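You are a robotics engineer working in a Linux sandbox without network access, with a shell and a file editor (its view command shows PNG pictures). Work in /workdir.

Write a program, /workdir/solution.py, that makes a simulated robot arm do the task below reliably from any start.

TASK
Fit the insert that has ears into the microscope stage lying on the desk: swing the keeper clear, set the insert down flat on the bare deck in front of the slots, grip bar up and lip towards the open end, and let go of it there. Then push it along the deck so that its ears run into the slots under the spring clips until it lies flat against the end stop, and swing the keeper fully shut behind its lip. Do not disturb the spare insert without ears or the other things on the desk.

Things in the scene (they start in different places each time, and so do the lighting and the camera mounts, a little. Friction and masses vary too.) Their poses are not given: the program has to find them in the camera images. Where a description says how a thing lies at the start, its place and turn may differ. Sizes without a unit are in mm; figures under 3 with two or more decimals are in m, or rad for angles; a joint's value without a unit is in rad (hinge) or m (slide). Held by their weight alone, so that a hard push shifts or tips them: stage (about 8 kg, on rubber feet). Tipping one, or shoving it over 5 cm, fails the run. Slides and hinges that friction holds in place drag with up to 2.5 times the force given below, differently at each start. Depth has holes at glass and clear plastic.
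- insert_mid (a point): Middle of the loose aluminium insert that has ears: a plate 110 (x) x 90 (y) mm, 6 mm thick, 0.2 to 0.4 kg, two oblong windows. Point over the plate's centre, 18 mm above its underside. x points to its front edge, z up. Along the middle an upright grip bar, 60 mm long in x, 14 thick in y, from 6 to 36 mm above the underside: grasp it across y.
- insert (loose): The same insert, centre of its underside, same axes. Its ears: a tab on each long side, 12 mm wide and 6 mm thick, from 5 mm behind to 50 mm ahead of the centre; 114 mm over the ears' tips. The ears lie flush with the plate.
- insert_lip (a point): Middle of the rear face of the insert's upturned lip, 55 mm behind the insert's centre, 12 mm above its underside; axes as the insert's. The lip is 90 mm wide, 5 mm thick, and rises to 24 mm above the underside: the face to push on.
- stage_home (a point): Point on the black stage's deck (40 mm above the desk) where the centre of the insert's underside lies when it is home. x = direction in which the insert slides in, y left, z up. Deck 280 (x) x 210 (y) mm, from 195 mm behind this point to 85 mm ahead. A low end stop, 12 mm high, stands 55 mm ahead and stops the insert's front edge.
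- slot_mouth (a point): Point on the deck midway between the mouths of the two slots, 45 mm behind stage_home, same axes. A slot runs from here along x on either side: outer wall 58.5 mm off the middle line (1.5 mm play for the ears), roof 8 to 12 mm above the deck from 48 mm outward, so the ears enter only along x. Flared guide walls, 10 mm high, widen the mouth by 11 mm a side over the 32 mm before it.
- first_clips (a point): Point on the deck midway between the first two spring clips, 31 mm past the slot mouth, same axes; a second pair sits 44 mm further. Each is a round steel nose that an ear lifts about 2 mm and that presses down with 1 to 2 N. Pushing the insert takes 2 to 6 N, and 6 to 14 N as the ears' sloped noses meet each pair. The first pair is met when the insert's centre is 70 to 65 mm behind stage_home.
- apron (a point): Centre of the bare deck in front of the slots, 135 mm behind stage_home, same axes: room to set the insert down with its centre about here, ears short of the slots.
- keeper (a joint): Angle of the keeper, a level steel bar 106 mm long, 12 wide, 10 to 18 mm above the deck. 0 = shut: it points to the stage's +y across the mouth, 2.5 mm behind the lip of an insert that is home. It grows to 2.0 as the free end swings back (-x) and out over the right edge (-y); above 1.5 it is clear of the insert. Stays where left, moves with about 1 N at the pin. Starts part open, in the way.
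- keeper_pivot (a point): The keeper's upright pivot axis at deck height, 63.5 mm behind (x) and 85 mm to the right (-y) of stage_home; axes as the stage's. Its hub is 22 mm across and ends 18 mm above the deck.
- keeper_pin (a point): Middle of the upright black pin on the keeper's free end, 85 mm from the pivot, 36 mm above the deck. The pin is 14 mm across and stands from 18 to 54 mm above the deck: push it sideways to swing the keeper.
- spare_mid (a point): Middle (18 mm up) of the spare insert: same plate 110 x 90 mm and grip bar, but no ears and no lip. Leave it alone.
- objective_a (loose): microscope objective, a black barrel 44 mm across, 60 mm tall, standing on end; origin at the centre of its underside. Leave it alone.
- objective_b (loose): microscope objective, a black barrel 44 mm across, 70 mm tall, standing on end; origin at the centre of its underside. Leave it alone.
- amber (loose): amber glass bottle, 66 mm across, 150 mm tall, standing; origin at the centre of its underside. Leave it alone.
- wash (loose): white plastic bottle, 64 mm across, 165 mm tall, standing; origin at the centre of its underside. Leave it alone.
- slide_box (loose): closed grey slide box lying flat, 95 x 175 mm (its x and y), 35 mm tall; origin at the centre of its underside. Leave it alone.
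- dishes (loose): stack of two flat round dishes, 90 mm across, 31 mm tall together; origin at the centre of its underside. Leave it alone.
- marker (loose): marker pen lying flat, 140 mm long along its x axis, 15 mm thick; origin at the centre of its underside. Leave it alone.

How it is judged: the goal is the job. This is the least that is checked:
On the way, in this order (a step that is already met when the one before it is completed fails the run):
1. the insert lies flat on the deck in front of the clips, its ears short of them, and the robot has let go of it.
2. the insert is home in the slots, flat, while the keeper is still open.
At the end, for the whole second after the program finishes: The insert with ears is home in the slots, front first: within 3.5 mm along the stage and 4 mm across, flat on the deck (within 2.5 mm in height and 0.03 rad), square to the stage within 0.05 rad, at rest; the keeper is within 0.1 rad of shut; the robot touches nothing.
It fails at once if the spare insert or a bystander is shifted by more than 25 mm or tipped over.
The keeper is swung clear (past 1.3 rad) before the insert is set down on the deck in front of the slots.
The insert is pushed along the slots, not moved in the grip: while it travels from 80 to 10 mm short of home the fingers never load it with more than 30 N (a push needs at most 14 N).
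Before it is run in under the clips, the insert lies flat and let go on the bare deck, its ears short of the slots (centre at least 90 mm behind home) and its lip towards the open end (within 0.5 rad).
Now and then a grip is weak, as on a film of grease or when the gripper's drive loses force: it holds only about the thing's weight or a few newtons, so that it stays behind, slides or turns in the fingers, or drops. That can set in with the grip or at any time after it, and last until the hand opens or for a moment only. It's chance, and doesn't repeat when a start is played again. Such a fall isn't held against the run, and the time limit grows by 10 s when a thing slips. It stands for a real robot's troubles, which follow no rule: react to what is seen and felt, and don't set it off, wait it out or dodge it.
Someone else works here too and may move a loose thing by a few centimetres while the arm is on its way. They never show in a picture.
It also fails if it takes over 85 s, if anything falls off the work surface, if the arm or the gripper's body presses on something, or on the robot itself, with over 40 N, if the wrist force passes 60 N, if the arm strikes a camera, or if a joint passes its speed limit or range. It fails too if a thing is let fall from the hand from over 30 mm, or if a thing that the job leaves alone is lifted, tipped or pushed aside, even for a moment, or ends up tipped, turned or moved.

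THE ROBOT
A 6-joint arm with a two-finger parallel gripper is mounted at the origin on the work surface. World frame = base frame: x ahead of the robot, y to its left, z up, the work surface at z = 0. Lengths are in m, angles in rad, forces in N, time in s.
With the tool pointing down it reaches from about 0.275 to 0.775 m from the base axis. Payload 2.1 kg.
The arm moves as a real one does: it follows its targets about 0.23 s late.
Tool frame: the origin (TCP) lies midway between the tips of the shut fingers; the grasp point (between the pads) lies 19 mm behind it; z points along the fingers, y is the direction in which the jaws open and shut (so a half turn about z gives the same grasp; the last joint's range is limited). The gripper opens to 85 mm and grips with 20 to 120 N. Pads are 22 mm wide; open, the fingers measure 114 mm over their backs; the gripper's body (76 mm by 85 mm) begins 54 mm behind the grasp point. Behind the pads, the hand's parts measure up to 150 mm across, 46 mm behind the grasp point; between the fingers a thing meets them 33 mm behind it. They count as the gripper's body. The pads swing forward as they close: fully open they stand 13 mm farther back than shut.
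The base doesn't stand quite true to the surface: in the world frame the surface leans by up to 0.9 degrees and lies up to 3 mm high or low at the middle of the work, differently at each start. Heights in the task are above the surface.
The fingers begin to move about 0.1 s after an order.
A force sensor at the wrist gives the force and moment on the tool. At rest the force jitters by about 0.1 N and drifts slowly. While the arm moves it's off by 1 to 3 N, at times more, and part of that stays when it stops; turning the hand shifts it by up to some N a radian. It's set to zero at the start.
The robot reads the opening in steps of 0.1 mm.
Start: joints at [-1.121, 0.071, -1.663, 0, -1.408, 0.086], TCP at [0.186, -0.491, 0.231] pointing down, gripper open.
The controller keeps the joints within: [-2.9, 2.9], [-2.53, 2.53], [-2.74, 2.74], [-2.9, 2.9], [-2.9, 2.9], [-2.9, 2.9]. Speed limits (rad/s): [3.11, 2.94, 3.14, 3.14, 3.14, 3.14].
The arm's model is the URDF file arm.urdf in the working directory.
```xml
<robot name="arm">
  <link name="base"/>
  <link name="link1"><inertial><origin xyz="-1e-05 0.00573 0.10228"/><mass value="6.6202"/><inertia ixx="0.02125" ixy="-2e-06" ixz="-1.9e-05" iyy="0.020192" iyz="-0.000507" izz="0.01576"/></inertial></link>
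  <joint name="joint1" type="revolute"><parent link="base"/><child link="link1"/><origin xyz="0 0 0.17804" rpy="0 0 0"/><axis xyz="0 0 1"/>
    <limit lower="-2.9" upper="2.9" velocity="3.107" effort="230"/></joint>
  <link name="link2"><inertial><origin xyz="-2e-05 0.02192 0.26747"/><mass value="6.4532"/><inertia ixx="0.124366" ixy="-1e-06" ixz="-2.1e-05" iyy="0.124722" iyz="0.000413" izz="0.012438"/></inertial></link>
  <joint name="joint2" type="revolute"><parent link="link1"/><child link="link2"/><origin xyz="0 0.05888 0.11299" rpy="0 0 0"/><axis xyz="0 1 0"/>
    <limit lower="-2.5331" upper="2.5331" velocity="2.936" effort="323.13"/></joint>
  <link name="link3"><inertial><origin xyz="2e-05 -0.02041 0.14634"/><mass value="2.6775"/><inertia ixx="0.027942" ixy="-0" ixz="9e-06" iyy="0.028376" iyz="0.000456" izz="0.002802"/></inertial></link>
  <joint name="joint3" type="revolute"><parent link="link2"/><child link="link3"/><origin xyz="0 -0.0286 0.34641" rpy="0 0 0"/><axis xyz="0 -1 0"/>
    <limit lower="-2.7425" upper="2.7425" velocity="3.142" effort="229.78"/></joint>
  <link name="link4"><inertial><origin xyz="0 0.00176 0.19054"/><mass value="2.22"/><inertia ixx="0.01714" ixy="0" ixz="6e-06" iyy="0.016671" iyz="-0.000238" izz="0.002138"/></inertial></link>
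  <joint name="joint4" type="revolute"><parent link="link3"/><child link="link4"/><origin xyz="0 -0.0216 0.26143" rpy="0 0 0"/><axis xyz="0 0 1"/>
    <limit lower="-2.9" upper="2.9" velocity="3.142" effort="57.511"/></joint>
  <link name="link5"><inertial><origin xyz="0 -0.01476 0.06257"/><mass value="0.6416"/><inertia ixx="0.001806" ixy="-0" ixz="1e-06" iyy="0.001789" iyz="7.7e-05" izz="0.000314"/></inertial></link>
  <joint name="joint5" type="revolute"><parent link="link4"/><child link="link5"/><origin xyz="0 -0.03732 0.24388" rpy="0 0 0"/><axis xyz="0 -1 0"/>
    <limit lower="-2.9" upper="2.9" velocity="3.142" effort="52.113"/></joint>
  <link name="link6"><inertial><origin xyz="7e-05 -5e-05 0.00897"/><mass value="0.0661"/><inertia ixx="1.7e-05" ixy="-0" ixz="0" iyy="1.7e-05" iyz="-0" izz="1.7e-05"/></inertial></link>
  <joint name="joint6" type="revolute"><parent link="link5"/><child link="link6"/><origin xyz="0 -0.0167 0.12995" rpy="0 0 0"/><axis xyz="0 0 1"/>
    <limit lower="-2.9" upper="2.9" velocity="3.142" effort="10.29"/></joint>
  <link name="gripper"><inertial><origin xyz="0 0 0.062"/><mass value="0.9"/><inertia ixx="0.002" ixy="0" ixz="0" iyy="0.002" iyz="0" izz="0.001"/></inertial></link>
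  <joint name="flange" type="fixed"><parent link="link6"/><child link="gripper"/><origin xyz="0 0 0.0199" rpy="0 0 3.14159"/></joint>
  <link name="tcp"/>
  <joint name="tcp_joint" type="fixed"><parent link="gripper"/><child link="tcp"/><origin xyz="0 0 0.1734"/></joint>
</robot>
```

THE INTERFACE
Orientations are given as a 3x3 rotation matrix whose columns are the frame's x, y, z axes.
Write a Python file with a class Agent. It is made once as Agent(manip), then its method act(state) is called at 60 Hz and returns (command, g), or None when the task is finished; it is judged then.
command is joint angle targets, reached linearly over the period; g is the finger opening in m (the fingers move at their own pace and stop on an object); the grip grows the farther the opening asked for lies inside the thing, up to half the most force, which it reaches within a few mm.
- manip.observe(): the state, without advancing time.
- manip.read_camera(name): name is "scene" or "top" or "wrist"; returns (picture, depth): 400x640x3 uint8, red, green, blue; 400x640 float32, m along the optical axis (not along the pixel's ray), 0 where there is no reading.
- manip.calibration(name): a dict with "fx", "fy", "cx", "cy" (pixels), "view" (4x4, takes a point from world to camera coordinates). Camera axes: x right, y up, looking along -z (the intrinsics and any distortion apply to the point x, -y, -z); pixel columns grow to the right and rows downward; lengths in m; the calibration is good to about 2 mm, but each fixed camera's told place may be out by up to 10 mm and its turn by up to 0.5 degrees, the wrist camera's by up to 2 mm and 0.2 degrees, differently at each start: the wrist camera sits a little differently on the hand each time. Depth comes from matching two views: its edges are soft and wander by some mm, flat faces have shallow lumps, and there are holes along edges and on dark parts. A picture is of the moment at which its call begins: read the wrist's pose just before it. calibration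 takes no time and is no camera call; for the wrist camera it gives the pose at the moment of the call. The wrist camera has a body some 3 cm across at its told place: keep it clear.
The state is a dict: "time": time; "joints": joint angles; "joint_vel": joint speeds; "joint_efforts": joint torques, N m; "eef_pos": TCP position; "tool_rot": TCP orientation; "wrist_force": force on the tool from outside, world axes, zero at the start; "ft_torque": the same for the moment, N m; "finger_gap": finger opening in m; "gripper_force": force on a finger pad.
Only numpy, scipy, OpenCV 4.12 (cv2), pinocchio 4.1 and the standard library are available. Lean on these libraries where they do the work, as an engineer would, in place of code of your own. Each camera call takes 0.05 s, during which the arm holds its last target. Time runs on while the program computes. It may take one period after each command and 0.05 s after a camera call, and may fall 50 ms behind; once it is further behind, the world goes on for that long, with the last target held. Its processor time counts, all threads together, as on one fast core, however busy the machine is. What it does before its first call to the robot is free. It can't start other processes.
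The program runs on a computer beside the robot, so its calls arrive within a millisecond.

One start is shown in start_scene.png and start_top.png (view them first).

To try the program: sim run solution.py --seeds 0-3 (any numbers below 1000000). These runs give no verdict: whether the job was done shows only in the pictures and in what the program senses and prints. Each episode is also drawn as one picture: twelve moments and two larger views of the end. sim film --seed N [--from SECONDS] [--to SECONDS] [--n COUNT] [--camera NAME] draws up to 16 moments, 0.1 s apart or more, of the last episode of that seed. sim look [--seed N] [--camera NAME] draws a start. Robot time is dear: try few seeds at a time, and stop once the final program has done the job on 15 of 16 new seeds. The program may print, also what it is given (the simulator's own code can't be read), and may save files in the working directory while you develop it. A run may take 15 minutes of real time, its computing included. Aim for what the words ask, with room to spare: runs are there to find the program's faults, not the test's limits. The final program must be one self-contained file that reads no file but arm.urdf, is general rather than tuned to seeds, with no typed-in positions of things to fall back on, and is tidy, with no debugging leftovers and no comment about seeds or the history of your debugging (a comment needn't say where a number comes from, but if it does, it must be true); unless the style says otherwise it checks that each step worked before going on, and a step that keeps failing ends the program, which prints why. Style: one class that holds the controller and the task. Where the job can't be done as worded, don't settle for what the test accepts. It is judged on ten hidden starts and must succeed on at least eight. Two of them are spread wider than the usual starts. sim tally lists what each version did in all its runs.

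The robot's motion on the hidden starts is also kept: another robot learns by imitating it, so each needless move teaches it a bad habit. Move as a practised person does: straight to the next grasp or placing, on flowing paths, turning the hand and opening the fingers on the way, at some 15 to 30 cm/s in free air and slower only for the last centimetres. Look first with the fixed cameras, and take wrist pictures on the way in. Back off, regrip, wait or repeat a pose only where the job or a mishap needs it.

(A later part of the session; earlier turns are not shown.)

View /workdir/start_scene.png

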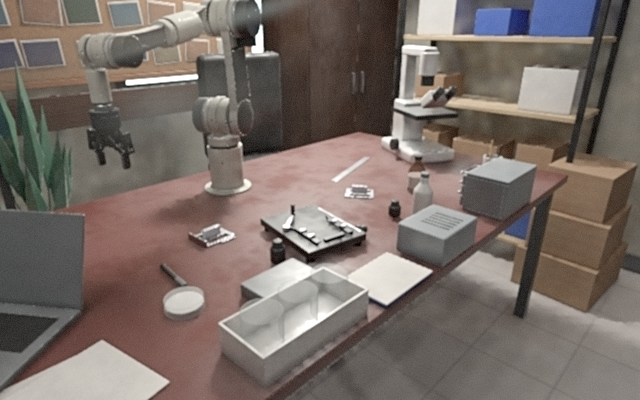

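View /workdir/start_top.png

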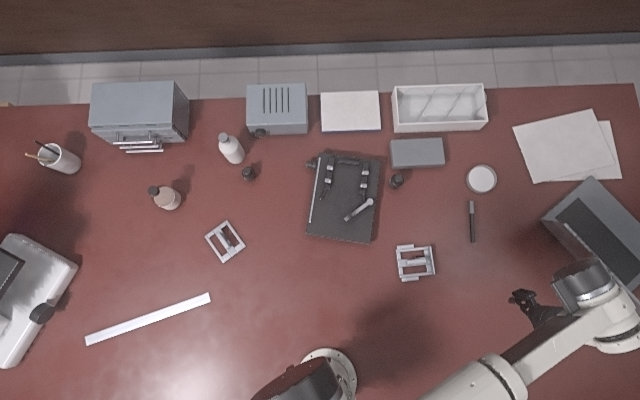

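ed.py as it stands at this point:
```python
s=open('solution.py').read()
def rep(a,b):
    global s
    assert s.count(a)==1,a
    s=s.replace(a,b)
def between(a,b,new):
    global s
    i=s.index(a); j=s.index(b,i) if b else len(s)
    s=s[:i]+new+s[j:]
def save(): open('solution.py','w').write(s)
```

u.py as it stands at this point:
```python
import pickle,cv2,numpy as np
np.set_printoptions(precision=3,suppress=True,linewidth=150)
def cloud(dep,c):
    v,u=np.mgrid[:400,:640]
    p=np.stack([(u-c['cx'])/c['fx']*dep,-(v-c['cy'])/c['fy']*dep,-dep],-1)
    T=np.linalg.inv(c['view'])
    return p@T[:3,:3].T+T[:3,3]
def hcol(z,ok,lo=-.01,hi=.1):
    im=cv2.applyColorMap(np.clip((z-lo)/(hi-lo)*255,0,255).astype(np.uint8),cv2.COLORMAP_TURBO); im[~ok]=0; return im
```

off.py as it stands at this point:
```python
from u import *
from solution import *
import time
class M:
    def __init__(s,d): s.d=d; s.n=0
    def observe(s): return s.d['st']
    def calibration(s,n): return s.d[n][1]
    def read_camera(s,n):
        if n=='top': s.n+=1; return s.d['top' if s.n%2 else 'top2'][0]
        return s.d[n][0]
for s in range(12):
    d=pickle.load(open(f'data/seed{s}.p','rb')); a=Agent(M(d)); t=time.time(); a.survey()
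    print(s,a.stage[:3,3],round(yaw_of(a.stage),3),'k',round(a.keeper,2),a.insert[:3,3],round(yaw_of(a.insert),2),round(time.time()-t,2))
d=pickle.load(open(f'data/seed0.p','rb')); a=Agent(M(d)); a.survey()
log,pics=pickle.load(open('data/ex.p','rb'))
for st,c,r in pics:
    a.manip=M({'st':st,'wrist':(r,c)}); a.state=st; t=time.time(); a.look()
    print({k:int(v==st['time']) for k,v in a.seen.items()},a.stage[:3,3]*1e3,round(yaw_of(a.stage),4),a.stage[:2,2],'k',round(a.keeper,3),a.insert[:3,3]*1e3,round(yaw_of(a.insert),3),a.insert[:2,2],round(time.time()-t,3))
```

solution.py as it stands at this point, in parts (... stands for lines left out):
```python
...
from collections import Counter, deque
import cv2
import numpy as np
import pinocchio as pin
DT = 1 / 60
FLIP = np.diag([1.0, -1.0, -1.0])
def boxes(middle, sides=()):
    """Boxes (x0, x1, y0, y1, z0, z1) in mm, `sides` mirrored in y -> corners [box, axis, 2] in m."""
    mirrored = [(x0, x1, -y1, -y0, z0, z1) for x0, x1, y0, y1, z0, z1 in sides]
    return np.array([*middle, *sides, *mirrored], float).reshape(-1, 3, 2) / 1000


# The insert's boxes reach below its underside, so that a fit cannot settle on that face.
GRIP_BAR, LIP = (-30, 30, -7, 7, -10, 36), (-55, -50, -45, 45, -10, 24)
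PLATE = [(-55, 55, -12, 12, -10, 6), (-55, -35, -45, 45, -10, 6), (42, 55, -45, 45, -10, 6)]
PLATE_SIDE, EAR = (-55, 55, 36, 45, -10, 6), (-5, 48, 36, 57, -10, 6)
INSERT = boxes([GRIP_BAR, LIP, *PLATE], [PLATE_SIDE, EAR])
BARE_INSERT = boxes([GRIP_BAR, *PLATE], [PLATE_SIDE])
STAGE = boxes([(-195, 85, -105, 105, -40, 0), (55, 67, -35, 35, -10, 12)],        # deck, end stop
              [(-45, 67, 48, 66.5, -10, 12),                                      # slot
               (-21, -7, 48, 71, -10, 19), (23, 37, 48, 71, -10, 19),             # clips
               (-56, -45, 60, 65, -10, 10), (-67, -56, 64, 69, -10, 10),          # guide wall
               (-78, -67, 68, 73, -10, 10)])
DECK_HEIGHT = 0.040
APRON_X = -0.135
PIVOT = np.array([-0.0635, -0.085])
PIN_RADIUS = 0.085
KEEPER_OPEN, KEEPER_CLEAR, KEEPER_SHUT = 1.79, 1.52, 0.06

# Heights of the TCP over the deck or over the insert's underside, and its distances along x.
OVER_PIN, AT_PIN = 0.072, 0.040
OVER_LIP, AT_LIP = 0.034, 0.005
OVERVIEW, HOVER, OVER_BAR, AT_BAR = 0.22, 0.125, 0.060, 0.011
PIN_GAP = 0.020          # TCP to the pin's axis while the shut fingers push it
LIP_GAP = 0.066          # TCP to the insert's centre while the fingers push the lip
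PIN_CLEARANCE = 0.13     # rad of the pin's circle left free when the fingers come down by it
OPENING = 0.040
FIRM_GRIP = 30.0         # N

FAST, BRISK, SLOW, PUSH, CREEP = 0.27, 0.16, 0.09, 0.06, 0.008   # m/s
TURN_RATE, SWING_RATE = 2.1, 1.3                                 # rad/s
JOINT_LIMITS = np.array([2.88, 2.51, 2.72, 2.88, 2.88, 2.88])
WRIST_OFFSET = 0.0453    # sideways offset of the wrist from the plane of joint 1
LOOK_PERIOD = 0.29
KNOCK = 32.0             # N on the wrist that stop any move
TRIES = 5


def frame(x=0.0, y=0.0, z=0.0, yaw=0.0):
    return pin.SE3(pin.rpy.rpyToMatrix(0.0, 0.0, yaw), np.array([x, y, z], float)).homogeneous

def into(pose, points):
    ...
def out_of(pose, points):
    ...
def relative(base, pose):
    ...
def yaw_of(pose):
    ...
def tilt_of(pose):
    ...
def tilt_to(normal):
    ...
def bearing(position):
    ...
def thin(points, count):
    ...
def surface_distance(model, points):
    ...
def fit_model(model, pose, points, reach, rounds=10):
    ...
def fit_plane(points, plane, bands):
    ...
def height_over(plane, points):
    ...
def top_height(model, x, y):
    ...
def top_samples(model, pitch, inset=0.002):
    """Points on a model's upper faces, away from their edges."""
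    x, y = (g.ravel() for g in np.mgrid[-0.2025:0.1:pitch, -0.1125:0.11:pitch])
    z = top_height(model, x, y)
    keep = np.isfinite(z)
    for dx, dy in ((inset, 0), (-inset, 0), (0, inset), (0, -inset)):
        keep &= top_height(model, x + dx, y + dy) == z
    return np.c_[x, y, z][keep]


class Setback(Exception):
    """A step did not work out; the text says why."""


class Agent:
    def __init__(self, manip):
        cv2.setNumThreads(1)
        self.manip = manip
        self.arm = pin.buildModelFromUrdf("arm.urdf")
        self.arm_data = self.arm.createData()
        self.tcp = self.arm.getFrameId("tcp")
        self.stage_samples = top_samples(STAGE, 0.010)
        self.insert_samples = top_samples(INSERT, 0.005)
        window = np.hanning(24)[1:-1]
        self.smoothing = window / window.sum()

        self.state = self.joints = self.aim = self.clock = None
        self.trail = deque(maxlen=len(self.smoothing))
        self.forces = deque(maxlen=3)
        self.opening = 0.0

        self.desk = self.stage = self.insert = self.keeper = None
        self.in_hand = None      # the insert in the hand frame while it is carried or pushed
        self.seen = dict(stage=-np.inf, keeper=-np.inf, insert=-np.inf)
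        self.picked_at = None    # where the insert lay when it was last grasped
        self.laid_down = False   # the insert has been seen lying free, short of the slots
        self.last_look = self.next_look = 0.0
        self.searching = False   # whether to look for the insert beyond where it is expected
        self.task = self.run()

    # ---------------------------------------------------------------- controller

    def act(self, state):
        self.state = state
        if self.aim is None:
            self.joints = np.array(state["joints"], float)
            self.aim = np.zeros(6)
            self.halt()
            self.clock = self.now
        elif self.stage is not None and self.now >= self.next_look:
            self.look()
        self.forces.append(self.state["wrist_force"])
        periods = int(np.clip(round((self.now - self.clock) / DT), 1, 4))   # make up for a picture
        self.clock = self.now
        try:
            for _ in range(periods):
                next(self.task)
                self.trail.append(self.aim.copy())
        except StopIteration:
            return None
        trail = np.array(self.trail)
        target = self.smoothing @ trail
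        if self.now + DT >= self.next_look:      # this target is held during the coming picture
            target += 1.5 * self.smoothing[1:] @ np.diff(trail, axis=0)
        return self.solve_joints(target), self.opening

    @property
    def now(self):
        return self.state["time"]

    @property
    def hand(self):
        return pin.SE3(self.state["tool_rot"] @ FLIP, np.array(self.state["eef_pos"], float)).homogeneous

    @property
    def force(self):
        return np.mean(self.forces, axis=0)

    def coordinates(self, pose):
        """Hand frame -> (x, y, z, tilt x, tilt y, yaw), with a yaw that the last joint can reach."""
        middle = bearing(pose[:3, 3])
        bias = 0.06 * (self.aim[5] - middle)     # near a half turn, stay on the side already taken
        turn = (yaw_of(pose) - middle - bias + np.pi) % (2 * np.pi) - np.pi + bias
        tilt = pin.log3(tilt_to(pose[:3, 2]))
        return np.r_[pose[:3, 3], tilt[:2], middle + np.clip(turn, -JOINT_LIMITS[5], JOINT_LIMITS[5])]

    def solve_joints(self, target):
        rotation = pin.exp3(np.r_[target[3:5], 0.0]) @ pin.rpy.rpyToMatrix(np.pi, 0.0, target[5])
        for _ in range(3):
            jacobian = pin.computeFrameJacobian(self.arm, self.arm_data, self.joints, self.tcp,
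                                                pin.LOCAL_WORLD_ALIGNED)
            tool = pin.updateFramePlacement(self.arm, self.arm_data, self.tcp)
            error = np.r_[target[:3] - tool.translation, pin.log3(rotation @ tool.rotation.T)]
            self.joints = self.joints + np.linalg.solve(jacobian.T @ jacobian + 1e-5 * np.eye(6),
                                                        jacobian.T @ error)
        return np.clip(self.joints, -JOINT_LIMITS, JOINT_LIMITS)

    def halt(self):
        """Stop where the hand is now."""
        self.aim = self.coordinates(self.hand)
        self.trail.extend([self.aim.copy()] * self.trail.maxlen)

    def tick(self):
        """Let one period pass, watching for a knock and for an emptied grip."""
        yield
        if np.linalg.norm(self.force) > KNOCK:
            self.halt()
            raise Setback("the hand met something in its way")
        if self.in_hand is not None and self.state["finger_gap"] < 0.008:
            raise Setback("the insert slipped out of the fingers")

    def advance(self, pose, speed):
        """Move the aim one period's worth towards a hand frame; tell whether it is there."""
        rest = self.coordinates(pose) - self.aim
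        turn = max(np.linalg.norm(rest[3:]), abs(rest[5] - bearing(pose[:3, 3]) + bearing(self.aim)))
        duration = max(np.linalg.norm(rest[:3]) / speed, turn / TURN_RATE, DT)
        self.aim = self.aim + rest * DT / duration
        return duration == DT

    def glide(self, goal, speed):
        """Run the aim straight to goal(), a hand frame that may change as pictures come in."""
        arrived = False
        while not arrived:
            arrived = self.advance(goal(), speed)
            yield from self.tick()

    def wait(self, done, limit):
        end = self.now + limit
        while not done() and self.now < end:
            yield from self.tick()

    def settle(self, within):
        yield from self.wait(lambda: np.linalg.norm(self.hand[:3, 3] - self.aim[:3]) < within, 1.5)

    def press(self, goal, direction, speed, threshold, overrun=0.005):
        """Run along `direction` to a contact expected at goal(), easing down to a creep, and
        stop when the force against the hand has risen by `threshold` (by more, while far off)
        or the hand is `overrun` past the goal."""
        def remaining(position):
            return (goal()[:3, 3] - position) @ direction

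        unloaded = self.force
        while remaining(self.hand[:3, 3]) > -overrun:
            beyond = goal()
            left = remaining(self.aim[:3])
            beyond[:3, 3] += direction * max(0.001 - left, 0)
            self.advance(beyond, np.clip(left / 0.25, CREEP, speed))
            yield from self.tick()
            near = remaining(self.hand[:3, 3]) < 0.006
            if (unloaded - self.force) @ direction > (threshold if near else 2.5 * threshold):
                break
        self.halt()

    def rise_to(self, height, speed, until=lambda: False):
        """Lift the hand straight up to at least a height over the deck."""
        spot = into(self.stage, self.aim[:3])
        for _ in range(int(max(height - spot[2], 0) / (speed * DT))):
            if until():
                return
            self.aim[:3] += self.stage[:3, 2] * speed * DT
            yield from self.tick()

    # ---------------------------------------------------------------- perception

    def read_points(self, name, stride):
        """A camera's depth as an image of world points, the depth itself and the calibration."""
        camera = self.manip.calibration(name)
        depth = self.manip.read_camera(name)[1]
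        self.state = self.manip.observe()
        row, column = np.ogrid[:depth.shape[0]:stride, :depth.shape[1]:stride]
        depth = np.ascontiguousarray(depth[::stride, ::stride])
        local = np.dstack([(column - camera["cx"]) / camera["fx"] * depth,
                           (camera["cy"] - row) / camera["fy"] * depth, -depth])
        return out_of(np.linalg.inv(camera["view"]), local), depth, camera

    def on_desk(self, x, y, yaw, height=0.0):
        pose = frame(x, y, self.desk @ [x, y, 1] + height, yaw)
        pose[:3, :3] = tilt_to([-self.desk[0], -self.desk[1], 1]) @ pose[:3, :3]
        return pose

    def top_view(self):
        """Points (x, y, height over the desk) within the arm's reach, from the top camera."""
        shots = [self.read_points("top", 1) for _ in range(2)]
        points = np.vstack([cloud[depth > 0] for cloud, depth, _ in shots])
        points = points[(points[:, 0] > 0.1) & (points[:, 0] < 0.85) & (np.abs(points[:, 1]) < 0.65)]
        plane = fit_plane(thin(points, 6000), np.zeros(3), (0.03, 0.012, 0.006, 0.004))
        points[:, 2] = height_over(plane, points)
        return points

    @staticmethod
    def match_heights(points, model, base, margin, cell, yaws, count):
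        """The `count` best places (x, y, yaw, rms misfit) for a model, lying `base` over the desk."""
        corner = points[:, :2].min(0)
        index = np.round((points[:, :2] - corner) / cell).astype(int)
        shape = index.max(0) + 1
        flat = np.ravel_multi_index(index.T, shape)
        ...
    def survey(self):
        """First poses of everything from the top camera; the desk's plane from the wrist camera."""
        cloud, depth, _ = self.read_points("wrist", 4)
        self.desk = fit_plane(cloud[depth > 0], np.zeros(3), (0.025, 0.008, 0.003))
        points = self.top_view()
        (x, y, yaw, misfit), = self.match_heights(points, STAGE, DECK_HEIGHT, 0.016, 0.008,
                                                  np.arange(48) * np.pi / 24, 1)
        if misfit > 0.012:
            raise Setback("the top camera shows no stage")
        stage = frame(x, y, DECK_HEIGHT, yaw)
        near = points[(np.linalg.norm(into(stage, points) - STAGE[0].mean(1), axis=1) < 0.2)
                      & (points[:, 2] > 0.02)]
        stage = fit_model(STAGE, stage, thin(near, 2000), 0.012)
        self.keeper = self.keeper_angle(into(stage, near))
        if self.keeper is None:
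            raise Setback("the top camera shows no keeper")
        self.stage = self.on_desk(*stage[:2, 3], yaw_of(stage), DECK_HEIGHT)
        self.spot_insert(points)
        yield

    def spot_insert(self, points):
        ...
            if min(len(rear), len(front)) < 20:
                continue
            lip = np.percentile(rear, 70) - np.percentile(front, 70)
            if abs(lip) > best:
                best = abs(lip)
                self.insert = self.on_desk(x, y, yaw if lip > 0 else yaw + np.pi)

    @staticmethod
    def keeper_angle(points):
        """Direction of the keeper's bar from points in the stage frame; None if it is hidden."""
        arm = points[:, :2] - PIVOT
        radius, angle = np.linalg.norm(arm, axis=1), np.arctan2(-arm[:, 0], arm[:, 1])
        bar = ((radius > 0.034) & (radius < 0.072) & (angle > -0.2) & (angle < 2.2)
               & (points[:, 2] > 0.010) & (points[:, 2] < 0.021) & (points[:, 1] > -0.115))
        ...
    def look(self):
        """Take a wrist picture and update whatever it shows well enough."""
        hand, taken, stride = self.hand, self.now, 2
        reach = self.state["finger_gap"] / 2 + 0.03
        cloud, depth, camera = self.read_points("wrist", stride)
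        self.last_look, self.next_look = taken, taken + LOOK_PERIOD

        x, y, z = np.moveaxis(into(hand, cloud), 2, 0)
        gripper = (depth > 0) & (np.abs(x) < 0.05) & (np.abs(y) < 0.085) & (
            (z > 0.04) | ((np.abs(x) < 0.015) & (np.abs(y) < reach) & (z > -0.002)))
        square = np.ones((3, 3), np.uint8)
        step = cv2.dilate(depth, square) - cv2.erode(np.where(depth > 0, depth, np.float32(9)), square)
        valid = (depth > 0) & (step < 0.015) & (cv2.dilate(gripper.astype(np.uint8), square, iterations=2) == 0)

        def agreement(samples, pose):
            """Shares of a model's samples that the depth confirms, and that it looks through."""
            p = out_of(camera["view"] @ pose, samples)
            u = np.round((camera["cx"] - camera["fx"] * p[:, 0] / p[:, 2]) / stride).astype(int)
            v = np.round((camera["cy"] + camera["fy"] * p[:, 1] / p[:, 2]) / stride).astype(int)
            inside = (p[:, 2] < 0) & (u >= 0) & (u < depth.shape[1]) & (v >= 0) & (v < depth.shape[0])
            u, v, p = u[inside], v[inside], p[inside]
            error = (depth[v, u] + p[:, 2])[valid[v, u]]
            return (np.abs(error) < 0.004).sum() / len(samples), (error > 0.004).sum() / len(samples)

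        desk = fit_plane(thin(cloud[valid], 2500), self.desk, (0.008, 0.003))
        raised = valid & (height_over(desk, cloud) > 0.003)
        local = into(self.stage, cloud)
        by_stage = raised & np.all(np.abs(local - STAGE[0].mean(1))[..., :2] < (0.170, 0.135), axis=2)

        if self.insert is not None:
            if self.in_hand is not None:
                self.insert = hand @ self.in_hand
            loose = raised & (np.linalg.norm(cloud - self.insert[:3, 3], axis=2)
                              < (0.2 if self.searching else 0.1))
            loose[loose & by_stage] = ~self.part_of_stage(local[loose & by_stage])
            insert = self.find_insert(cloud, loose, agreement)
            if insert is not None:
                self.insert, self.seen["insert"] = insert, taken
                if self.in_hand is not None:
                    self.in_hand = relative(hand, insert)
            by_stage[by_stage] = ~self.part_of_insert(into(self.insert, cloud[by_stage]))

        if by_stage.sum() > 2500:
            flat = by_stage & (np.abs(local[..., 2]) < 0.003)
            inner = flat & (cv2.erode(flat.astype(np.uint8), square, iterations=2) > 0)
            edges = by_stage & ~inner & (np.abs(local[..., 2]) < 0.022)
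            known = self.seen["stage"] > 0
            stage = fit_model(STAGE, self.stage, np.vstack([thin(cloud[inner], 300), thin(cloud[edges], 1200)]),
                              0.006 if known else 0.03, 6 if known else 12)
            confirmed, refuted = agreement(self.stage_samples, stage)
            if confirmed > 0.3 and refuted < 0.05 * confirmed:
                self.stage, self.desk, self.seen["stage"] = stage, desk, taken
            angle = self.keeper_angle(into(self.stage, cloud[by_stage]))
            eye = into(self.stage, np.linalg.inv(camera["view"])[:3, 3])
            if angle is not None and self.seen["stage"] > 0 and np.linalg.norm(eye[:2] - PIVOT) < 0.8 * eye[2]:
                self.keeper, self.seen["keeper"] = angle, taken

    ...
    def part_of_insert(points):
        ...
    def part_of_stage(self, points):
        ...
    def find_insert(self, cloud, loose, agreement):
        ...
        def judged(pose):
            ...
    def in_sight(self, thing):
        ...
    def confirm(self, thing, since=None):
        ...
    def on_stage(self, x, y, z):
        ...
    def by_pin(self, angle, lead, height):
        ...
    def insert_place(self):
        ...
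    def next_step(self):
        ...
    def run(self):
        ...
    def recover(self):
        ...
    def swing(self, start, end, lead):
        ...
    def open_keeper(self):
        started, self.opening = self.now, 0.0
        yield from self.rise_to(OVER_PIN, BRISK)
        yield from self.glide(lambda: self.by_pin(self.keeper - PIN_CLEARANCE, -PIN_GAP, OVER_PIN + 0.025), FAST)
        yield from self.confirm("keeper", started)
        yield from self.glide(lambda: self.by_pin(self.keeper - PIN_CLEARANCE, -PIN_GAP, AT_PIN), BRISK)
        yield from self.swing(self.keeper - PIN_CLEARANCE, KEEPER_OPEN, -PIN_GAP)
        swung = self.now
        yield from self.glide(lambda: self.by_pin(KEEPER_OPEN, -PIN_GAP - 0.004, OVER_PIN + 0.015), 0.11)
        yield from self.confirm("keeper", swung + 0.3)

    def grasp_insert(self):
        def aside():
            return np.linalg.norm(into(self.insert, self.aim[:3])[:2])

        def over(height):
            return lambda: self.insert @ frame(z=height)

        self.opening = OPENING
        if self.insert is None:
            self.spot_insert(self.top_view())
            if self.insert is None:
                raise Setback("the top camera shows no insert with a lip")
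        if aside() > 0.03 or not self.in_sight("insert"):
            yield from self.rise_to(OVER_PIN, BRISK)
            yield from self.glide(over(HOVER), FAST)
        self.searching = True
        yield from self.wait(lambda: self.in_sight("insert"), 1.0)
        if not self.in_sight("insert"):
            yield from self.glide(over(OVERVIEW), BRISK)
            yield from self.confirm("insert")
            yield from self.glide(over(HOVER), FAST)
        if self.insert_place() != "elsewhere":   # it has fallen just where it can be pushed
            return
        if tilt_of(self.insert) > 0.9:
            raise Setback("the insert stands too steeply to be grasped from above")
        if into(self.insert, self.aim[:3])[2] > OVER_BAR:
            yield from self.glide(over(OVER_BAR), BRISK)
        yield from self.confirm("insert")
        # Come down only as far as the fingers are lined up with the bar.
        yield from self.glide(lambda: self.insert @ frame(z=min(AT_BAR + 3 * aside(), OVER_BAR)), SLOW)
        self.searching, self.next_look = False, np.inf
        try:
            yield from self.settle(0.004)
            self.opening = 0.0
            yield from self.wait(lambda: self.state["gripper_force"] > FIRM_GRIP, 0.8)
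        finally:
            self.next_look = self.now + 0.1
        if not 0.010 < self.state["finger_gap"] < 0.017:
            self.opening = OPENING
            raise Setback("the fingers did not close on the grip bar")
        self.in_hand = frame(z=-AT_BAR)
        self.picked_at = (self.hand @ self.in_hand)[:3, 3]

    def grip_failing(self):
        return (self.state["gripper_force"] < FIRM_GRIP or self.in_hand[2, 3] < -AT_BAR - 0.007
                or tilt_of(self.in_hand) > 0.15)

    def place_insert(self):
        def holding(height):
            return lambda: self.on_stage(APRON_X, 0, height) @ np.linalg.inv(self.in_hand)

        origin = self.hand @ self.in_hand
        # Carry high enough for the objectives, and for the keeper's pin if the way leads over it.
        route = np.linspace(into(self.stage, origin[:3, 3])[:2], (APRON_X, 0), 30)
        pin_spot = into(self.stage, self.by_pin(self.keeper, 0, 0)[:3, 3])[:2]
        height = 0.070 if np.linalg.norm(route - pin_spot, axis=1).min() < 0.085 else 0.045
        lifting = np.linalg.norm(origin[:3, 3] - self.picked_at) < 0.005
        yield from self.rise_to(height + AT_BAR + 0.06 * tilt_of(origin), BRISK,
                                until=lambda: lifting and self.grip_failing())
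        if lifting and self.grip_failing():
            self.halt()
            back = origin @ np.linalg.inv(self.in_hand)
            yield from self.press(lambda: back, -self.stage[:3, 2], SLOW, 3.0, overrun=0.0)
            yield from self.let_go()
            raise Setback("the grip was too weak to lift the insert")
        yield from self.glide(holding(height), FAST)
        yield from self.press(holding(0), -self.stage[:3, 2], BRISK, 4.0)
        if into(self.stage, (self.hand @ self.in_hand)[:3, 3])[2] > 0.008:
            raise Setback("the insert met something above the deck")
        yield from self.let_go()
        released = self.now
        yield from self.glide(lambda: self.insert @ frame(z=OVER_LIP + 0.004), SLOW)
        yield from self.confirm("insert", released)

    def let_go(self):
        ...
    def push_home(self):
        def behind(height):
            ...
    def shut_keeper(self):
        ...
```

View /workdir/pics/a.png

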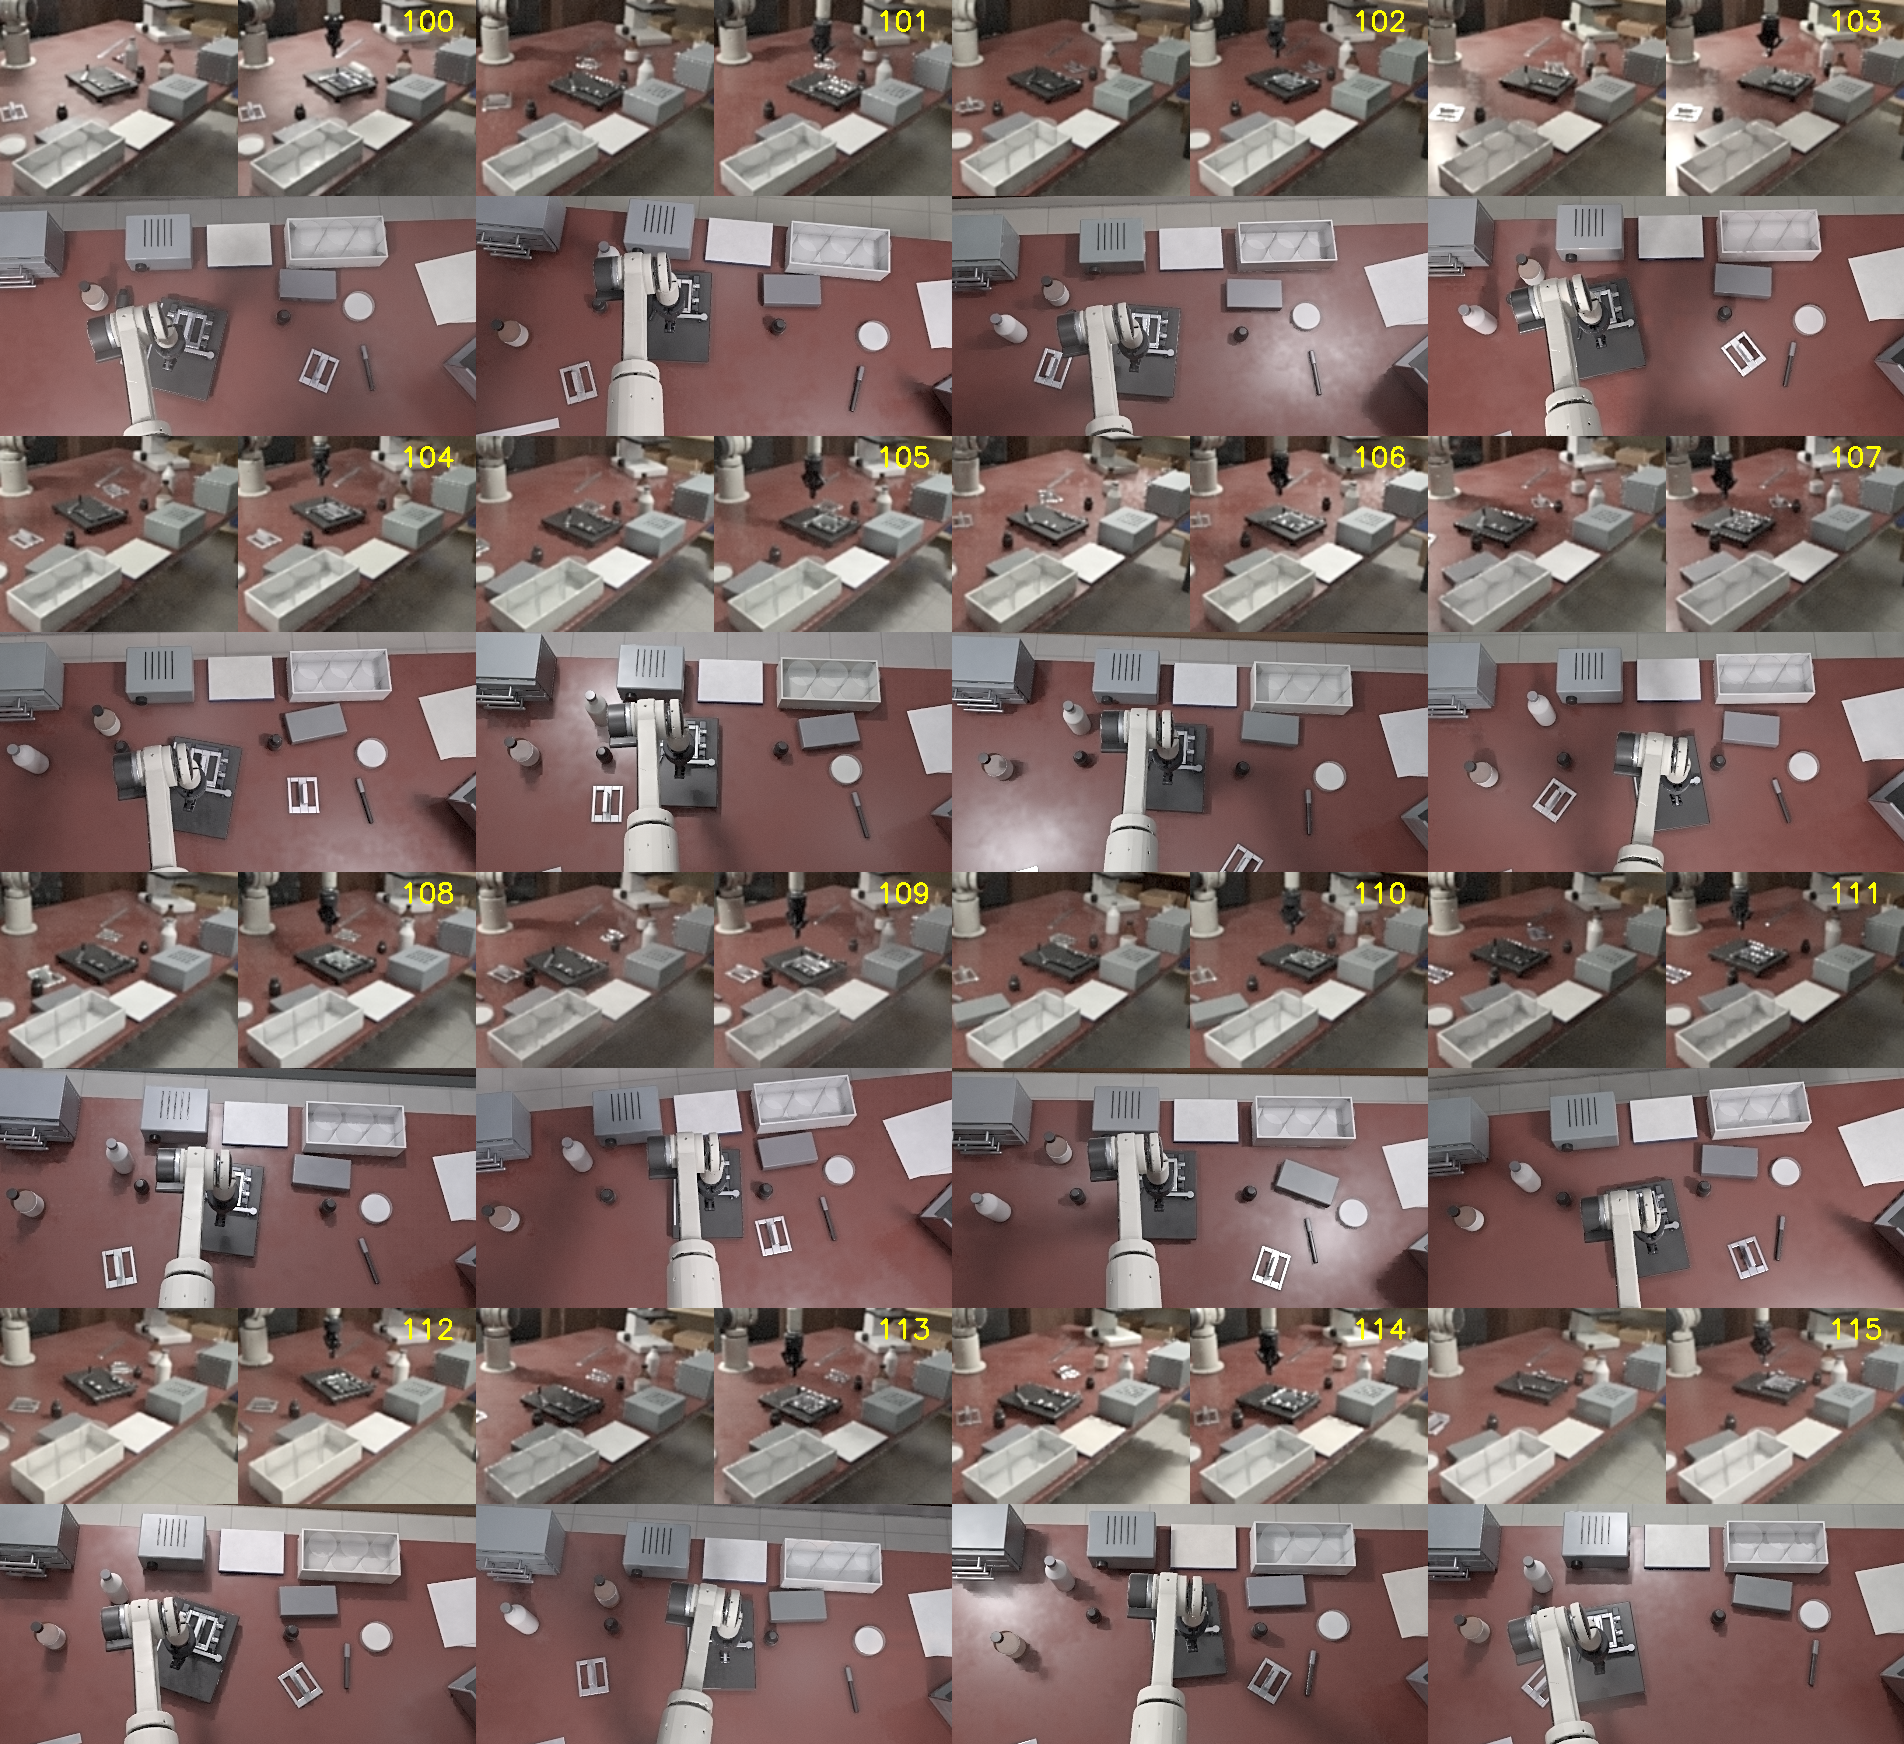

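```bash
cd /workdir; sim film --seed 100 --from 6 --to 10.5 --n 16 --camera top; sim look --seed 100 --camera top; cp pics/part*_100.png /tmp/; sim film --seed 100 --from 6 --to 10.5 --n 16 --camera wrist; ls -t pics | head -4
```

```text
picture: /workdir/pics/part_1_100.png
picture: /workdir/pics/look_1.png
picture: /workdir/pics/part_2_100.png
part_2_100.png
look_1.png
part_1_100.png
a.png
```

View /workdir/pics/part_1_100.png

View /workdir/pics/part_2_100.png

View /workdir/pics/look_1.png

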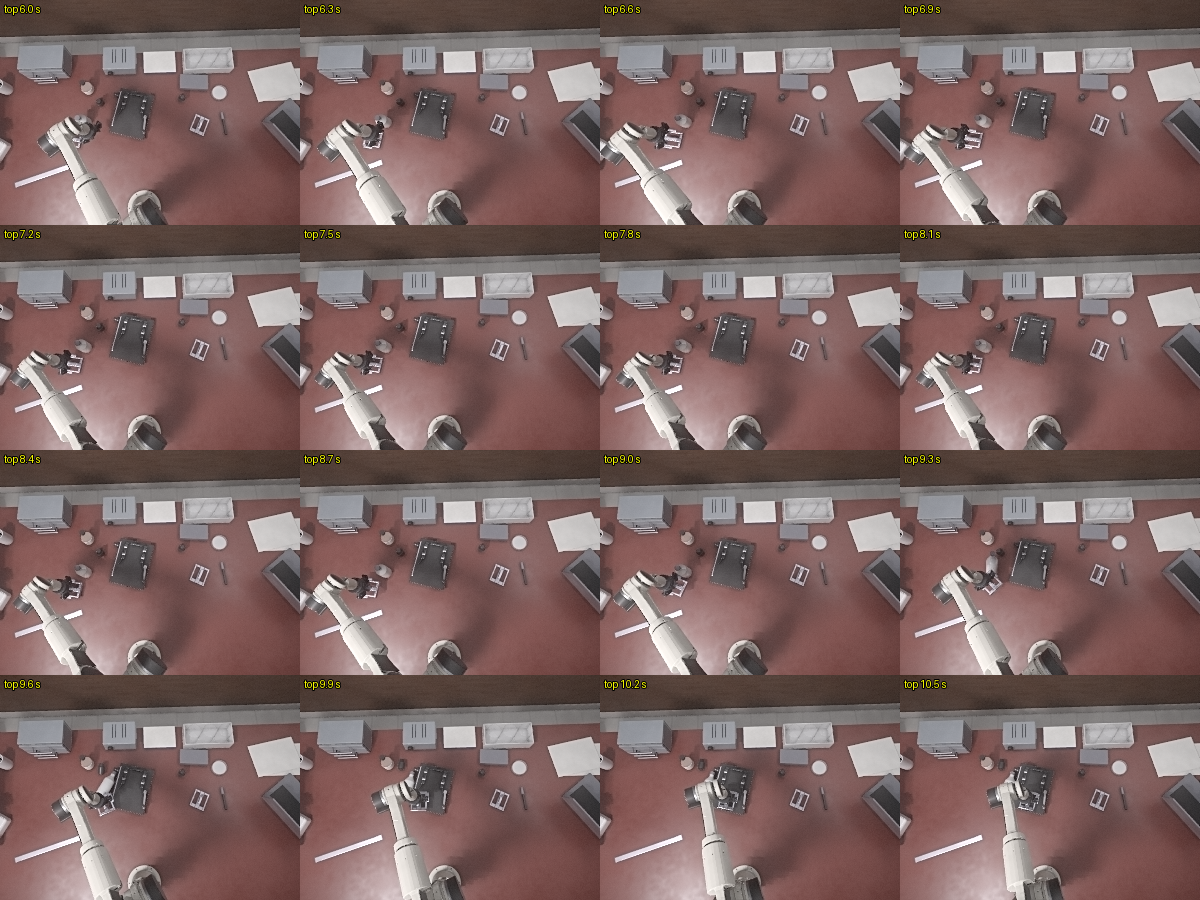

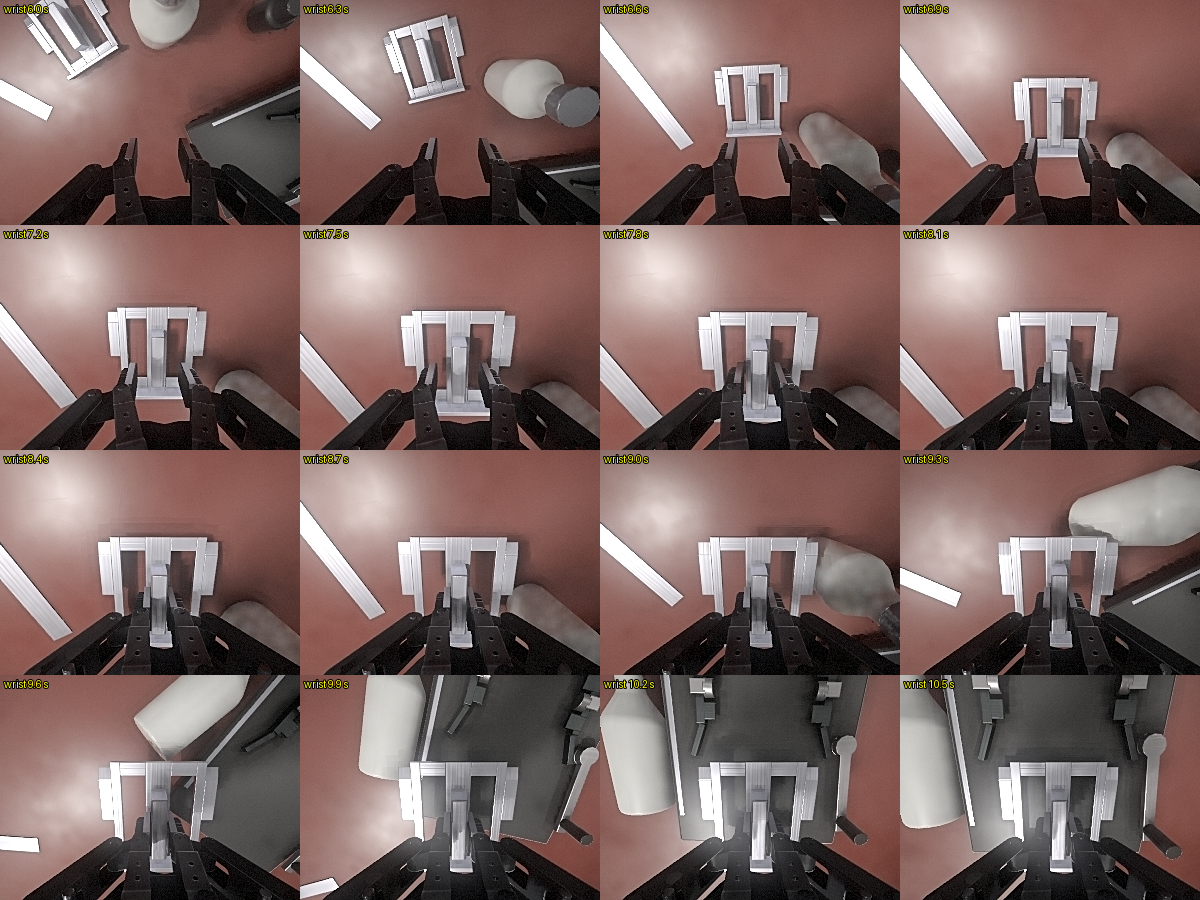

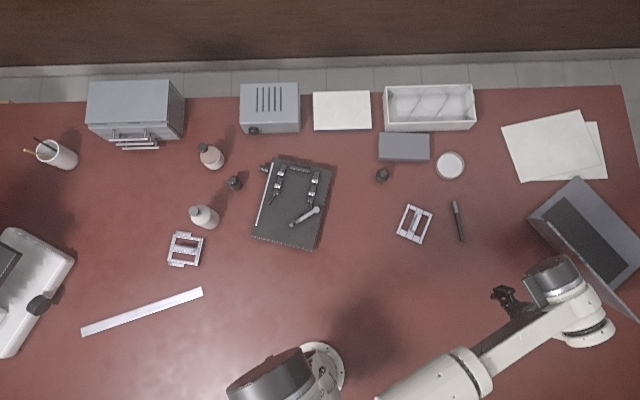

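```bash
cd /workdir; python - <<'E'
from ed import *
rep("DECK_HEIGHT = 0.040\n","""HAND = boxes([(-12, 12, -35, 35, 0, 40), (-20, 20, -68, 68, 40, 100),             # fingers, knuckles
              (-45, 45, -45, 45, 70, 200), (0, 96, -25, 25, 125, 165)])           # body, camera
LOADED_HAND = np.vstack([HAND, boxes([(-55, 55, -57, 57, -11, 13)])])
# A bottle as a stack of balls: depth of each below the top of the cap, and its radius.
BOTTLE = np.array([(15, 19), (50, 34), (70, 34), (90, 34), (110, 34), (130, 34)]) / 1000
DECK_HEIGHT = 0.040
""")
rep("LOOK_PERIOD = 0.29\n","REACH = 0.29, 0.76\nBERTH = 0.030            # room given to a bottle in passing\nLOOK_PERIOD = 0.29\n")
rep("""def thin(""",'''def pose_at(coordinates):
    """(x, y, z, tilt x, tilt y, yaw) -> frame."""
    pose = frame(*coordinates[:3], coordinates[5])
    pose[:3, :3] = pin.exp3(np.r_[coordinates[3:5], 0.0]) @ pose[:3, :3]
    return pose


def thin(''')
rep("pin.exp3(np.r_[target[3:5], 0.0]) @ pin.rpy.rpyToMatrix(np.pi, 0.0, target[5])","pose_at(target)[:3, :3] @ FLIP")
rep("""        self.in_hand = None      #""","""        self.bottles = []        # middle of each cap's top
        self.grip = None         # the hand in the insert's frame, as it is meant to grasp
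        self.in_hand = None      #""")
rep("""    # ---------------------------------------------------------------- perception
""",'''    def clearance(self, pose, body):
        """Distance from the nearest bottle of a box model that moves with the hand."""
        return min(((surface_distance(body, into(pose, cap - np.outer(BOTTLE[:, 0], (0, 0, 1))))[0]
                     - BOTTLE[:, 1]).min() for cap in self.bottles), default=1.0)

    def detour(self, start, goal, body):
        """Hand frames to pass so as to miss the bottles: none if the straight way is free, else
        the shortest way round, else over the top."""
        ends = self.coordinates(start), self.coordinates(goal)
        room = [self.clearance(pose_at(end), body) for end in ends]

        def free(*corners):
            for a, b in zip(corners, corners[1:]):
                for point in np.linspace(a, b, 16):
                    berth = min(BERTH, *(r + 0.2 * np.linalg.norm(point[:3] - end[:3]) for r, end in zip(room, ends)))
                    if self.clearance(pose_at(point), body) < berth - 0.002:
                        return False
            return True

        if free(*ends):
            return []
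        way = ends[1] - ends[0]
        across = np.r_[-way[1], way[0], np.zeros(4)] / np.linalg.norm(way[:2])
        vias = [ends[0] + share * way + offset * across
                for share in (0, 0.25, 0.5, 0.75, 1) for offset in np.arange(-0.15, 0.16, 0.02)]
        for via in sorted(vias, key=lambda v: sum(np.linalg.norm(v[:3] - end[:3]) for end in ends)):
            if REACH[0] < np.linalg.norm(via[:2]) < REACH[1] and free(ends[0], via, ends[1]):
                return [pose_at(via)]
        level = max(cap[2] for cap in self.bottles) + BERTH + AT_BAR
        return [pose_at(np.r_[end[:2], max(level, end[2]), end[3:]]) for end in ends]

    def travel(self, goal, body):
        """Cross free air to goal(), keeping clear of the bottles."""
        for via in self.detour(pose_at(self.aim), goal(), body):
            yield from self.glide(lambda: via, FAST)
        yield from self.glide(goal, FAST)

    # ---------------------------------------------------------------- perception
''')
rep("""        self.spot_insert(points)
        yield
""","""        self.spot_insert(points)
        self.spot_bottles(points)
        yield
""")
rep("""    @staticmethod
    def keeper_angle""",'''    def spot_bottles(self, points):
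        """Bottles are the slim things in the top view that end in a cap at about their height."""
        tall = points[points[:, 2] > 0.12]
        cells = np.round((tall[:, :2] + 1) / 0.01).astype(int)
        grid = np.zeros((200, 200), np.uint8)
        grid[tuple(cells.T)] = 1
        count, labels = cv2.connectedComponents(grid)
        self.bottles = []
        for label in range(1, count):
            thing = tall[labels[tuple(cells.T)] == label]
            top = np.percentile(thing[:, 2], 95)
            cap = thing[thing[:, 2] > top - 0.008]
            if top < 0.19 and len(cap) > 25 and np.ptp(thing[:, :2], axis=0).max() < 0.1:
                self.bottles.append(self.on_desk(*cap[:, :2].mean(0), 0, top)[:3, 3])

    @staticmethod
    def keeper_angle''')
rep("""        local = into(self.stage, cloud)
        by_stage""","""        for cap in self.bottles:
            level = cloud[valid & (np.abs(cloud[..., 2] - cap[2]) < 0.008)]
            level = level[np.linalg.norm(level - cap, axis=1) < 0.045]
            if len(level) > 50 and np.ptp(level[:, :2], axis=0).min() > 0.022:
                cap[:2] = (level[:, :2].min(0) + level[:, :2].max(0)) / 2

        local = into(self.stage, cloud)
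        by_stage""")
rep("""        yield from self.glide(lambda: self.by_pin(self.keeper - PIN_CLEARANCE, -PIN_GAP, OVER_PIN + 0.025), FAST)""",
"""        yield from self.travel(lambda: self.by_pin(self.keeper - PIN_CLEARANCE, -PIN_GAP, OVER_PIN + 0.025), HAND)""")
between("    def grasp_insert(","        self.searching, self.next_look = False",'''    def choose_grip(self):
        """Upright over the bar, or leaning back if the camera would come down too near a bottle."""
        def room(grip):
            return min(0.012, *(self.clearance(self.insert @ frame(z=z) @ grip, HAND) for z in (0, 0.02, 0.04)))

        return max((pose_at([0, 0, AT_BAR + 0.011 * lean, 0, -lean, 0]) for lean in (0, 0.15, 0.3)), key=room)

    def grasp_insert(self):
        def aside():
            return np.linalg.norm(into(self.insert, self.aim[:3])[:2])

        def over(height):
            return self.insert @ frame(z=height - AT_BAR) @ self.grip

        self.opening, self.grip = OPENING, frame(z=AT_BAR)
        if self.insert is None:
            self.spot_insert(self.top_view())
            if self.insert is None:
                raise Setback("the top camera shows no insert with a lip")
        if aside() > 0.03 or not self.in_sight("insert"):
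            yield from self.rise_to(OVER_PIN, BRISK)
            yield from self.travel(lambda: over(HOVER), HAND)
        self.searching = True
        yield from self.wait(lambda: self.in_sight("insert"), 1.0)
        if not self.in_sight("insert"):
            yield from self.glide(lambda: over(OVERVIEW), BRISK)
            yield from self.confirm("insert")
            yield from self.travel(lambda: over(HOVER), HAND)
        if self.insert_place() != "elsewhere":   # it has fallen just where it can be pushed
            return
        if tilt_of(self.insert) > 0.9:
            raise Setback("the insert stands too steeply to be grasped from above")
        self.grip = self.choose_grip()
        if into(self.insert, self.aim[:3])[2] > OVER_BAR:
            yield from self.glide(lambda: over(OVER_BAR), BRISK)
        yield from self.confirm("insert")
        self.grip = self.choose_grip()
        # Come down only as far as the fingers are lined up with the bar.
        yield from self.glide(lambda: over(min(AT_BAR + 3 * aside(), OVER_BAR)), SLOW)
''')
rep("self.in_hand = frame(z=-AT_BAR)","self.in_hand = np.linalg.inv(self.grip)")
between("    def grip_failing","    def place_insert",'''    def grip_failing(self):
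        slip = self.grip @ self.in_hand
        return self.state["gripper_force"] < FIRM_GRIP or slip[2, 3] < -0.007 or tilt_of(slip) > 0.15

''')
rep("""        route = np.linspace(into(self.stage, origin[:3, 3])[:2], (APRON_X, 0), 30)
        pin_spot = into(self.stage, self.by_pin(self.keeper, 0, 0)[:3, 3])[:2]
""","""        corners = [self.hand, *self.detour(self.hand, holding(0)(), LOADED_HAND), holding(0)()]
        route = np.vstack([np.linspace(a[:2, 3], b[:2, 3], 30) for a, b in zip(corners, corners[1:])])
        pin_spot = self.by_pin(self.keeper, 0, 0)[:2, 3]
""")
rep("yield from self.glide(holding(height), FAST)","yield from self.travel(holding(height), LOADED_HAND)")
save()
E
cat > off.py <<'E'
from u import *
from solution import *
import time
class M:
    def __init__(s,d): s.d=d; s.n=0
    def observe(s): return s.d['st']
    def calibration(s,n): return s.d[n][1]
    def read_camera(s,n):
        if n=='top': s.n+=1; return s.d['top' if s.n%2 else 'top2'][0]
        return s.d[n][0]
for s in range(12):
    d=pickle.load(open(f'data/seed{s}.p','rb')); a=Agent(M(d)); t=time.time(); next(a.survey())
    print(s,a.insert[:2,3],*a.bottles,round(time.time()-t,2))
# synthetic layouts: a bottle anywhere near the carry route
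rng=np.random.default_rng(0); from collections import Counter; C=Counter(); T=[]; worst=[]; extra=[]
a.stage=frame(.6,.03,.04,0)
for i in range(400):
    a.insert=frame(rng.uniform(.35,.52),rng.uniform(.23,.4),0,rng.uniform(-3.14,3.14))
    b=np.r_[rng.uniform(.45,.62),rng.uniform(.18,.45),.165]
    if np.linalg.norm(b[:2]-a.insert[:2,3])<.112: continue
    a.bottles=[b]; a.aim=np.zeros(6); g=a.choose_grip(); C['lean %.2f'%tilt_of(g)]+=1
    st=a.insert@frame(z=.085)@g; a.aim=a.coordinates(st); t=time.time(); go=a.on_stage(-.135,0,.045)@g; v=a.detour(st,go,LOADED_HAND); T.append(time.time()-t); C['carry',len(v)]+=1
    cs=[a.coordinates(p) for p in (st,*v,go)]; pts=[cs[0]]*30
    for p,q in zip(cs,cs[1:]): pts+=list(np.linspace(p,q,int(max(np.linalg.norm((q-p)[:3])/.27,abs(q-p)[5]/2.1)*60)+2))
    pts=np.array(pts+[cs[-1]]*30); w=np.hanning(36); sm=np.stack([np.convolve(pts[:,k],w/w.sum(),'valid') for k in range(6)],1)
    worst.append(min(a.clearance(pose_at(p),LOADED_HAND) for p in sm[::2]))
    a.aim=np.zeros(6); C['app',len(a.detour(a.by_pin(1.79,-.024,.087),a.insert@frame(z=HOVER),HAND))]+=1
print(C,np.percentile(T,[50,90,100]),np.percentile(worst,[0,2,10,50]))
E
python off.py; awk 'length>120' solution.py
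```

```text
0 [ 0.448 -0.254] [0.583 0.483 0.178] [0.707 0.289 0.162] 0.45
1 [ 0.352 -0.254] [0.537 0.528 0.154] [0.731 0.34  0.165] 0.46
2 [ 0.44  -0.358] [0.573 0.471 0.156] [0.744 0.304 0.168] 0.47
3 [ 0.384 -0.394] [0.519 0.453 0.166] [0.729 0.27  0.154] 0.44
4 [ 0.516 -0.386] [0.606 0.443 0.168] [0.682 0.273 0.153] 0.45
5 [0.408 0.222] [0.575 0.481 0.157] [0.736 0.32  0.168] 0.46
6 [0.492 0.254] [0.485 0.431 0.158] [0.717 0.325 0.169] 0.43
7 [ 0.372 -0.298] [0.589 0.449 0.173] [0.764 0.304 0.158] 0.42
8 [0.468 0.234] [0.557 0.509 0.152] [0.718 0.295 0.164] 0.44
9 [0.5  0.29] [0.629 0.528 0.16 ] [0.697 0.255 0.147] 0.4
10 [ 0.42  -0.246] [0.534 0.515 0.157] [0.761 0.306 0.165] 0.41
11 [0.4   0.222] [0.592 0.473 0.145] [0.746 0.325 0.161] 0.46
Counter({'lean 0.00': 255, ('app', 0): 228, ('carry', 0): 188, ('carry', 1): 63, ('app', 1): 38, ('carry', 2): 15, 'lean 0.15': 10, 'lean 0.30': 1}) [0.001 0.018 0.058] [-0.     0.003  0.018  0.04 ]
```

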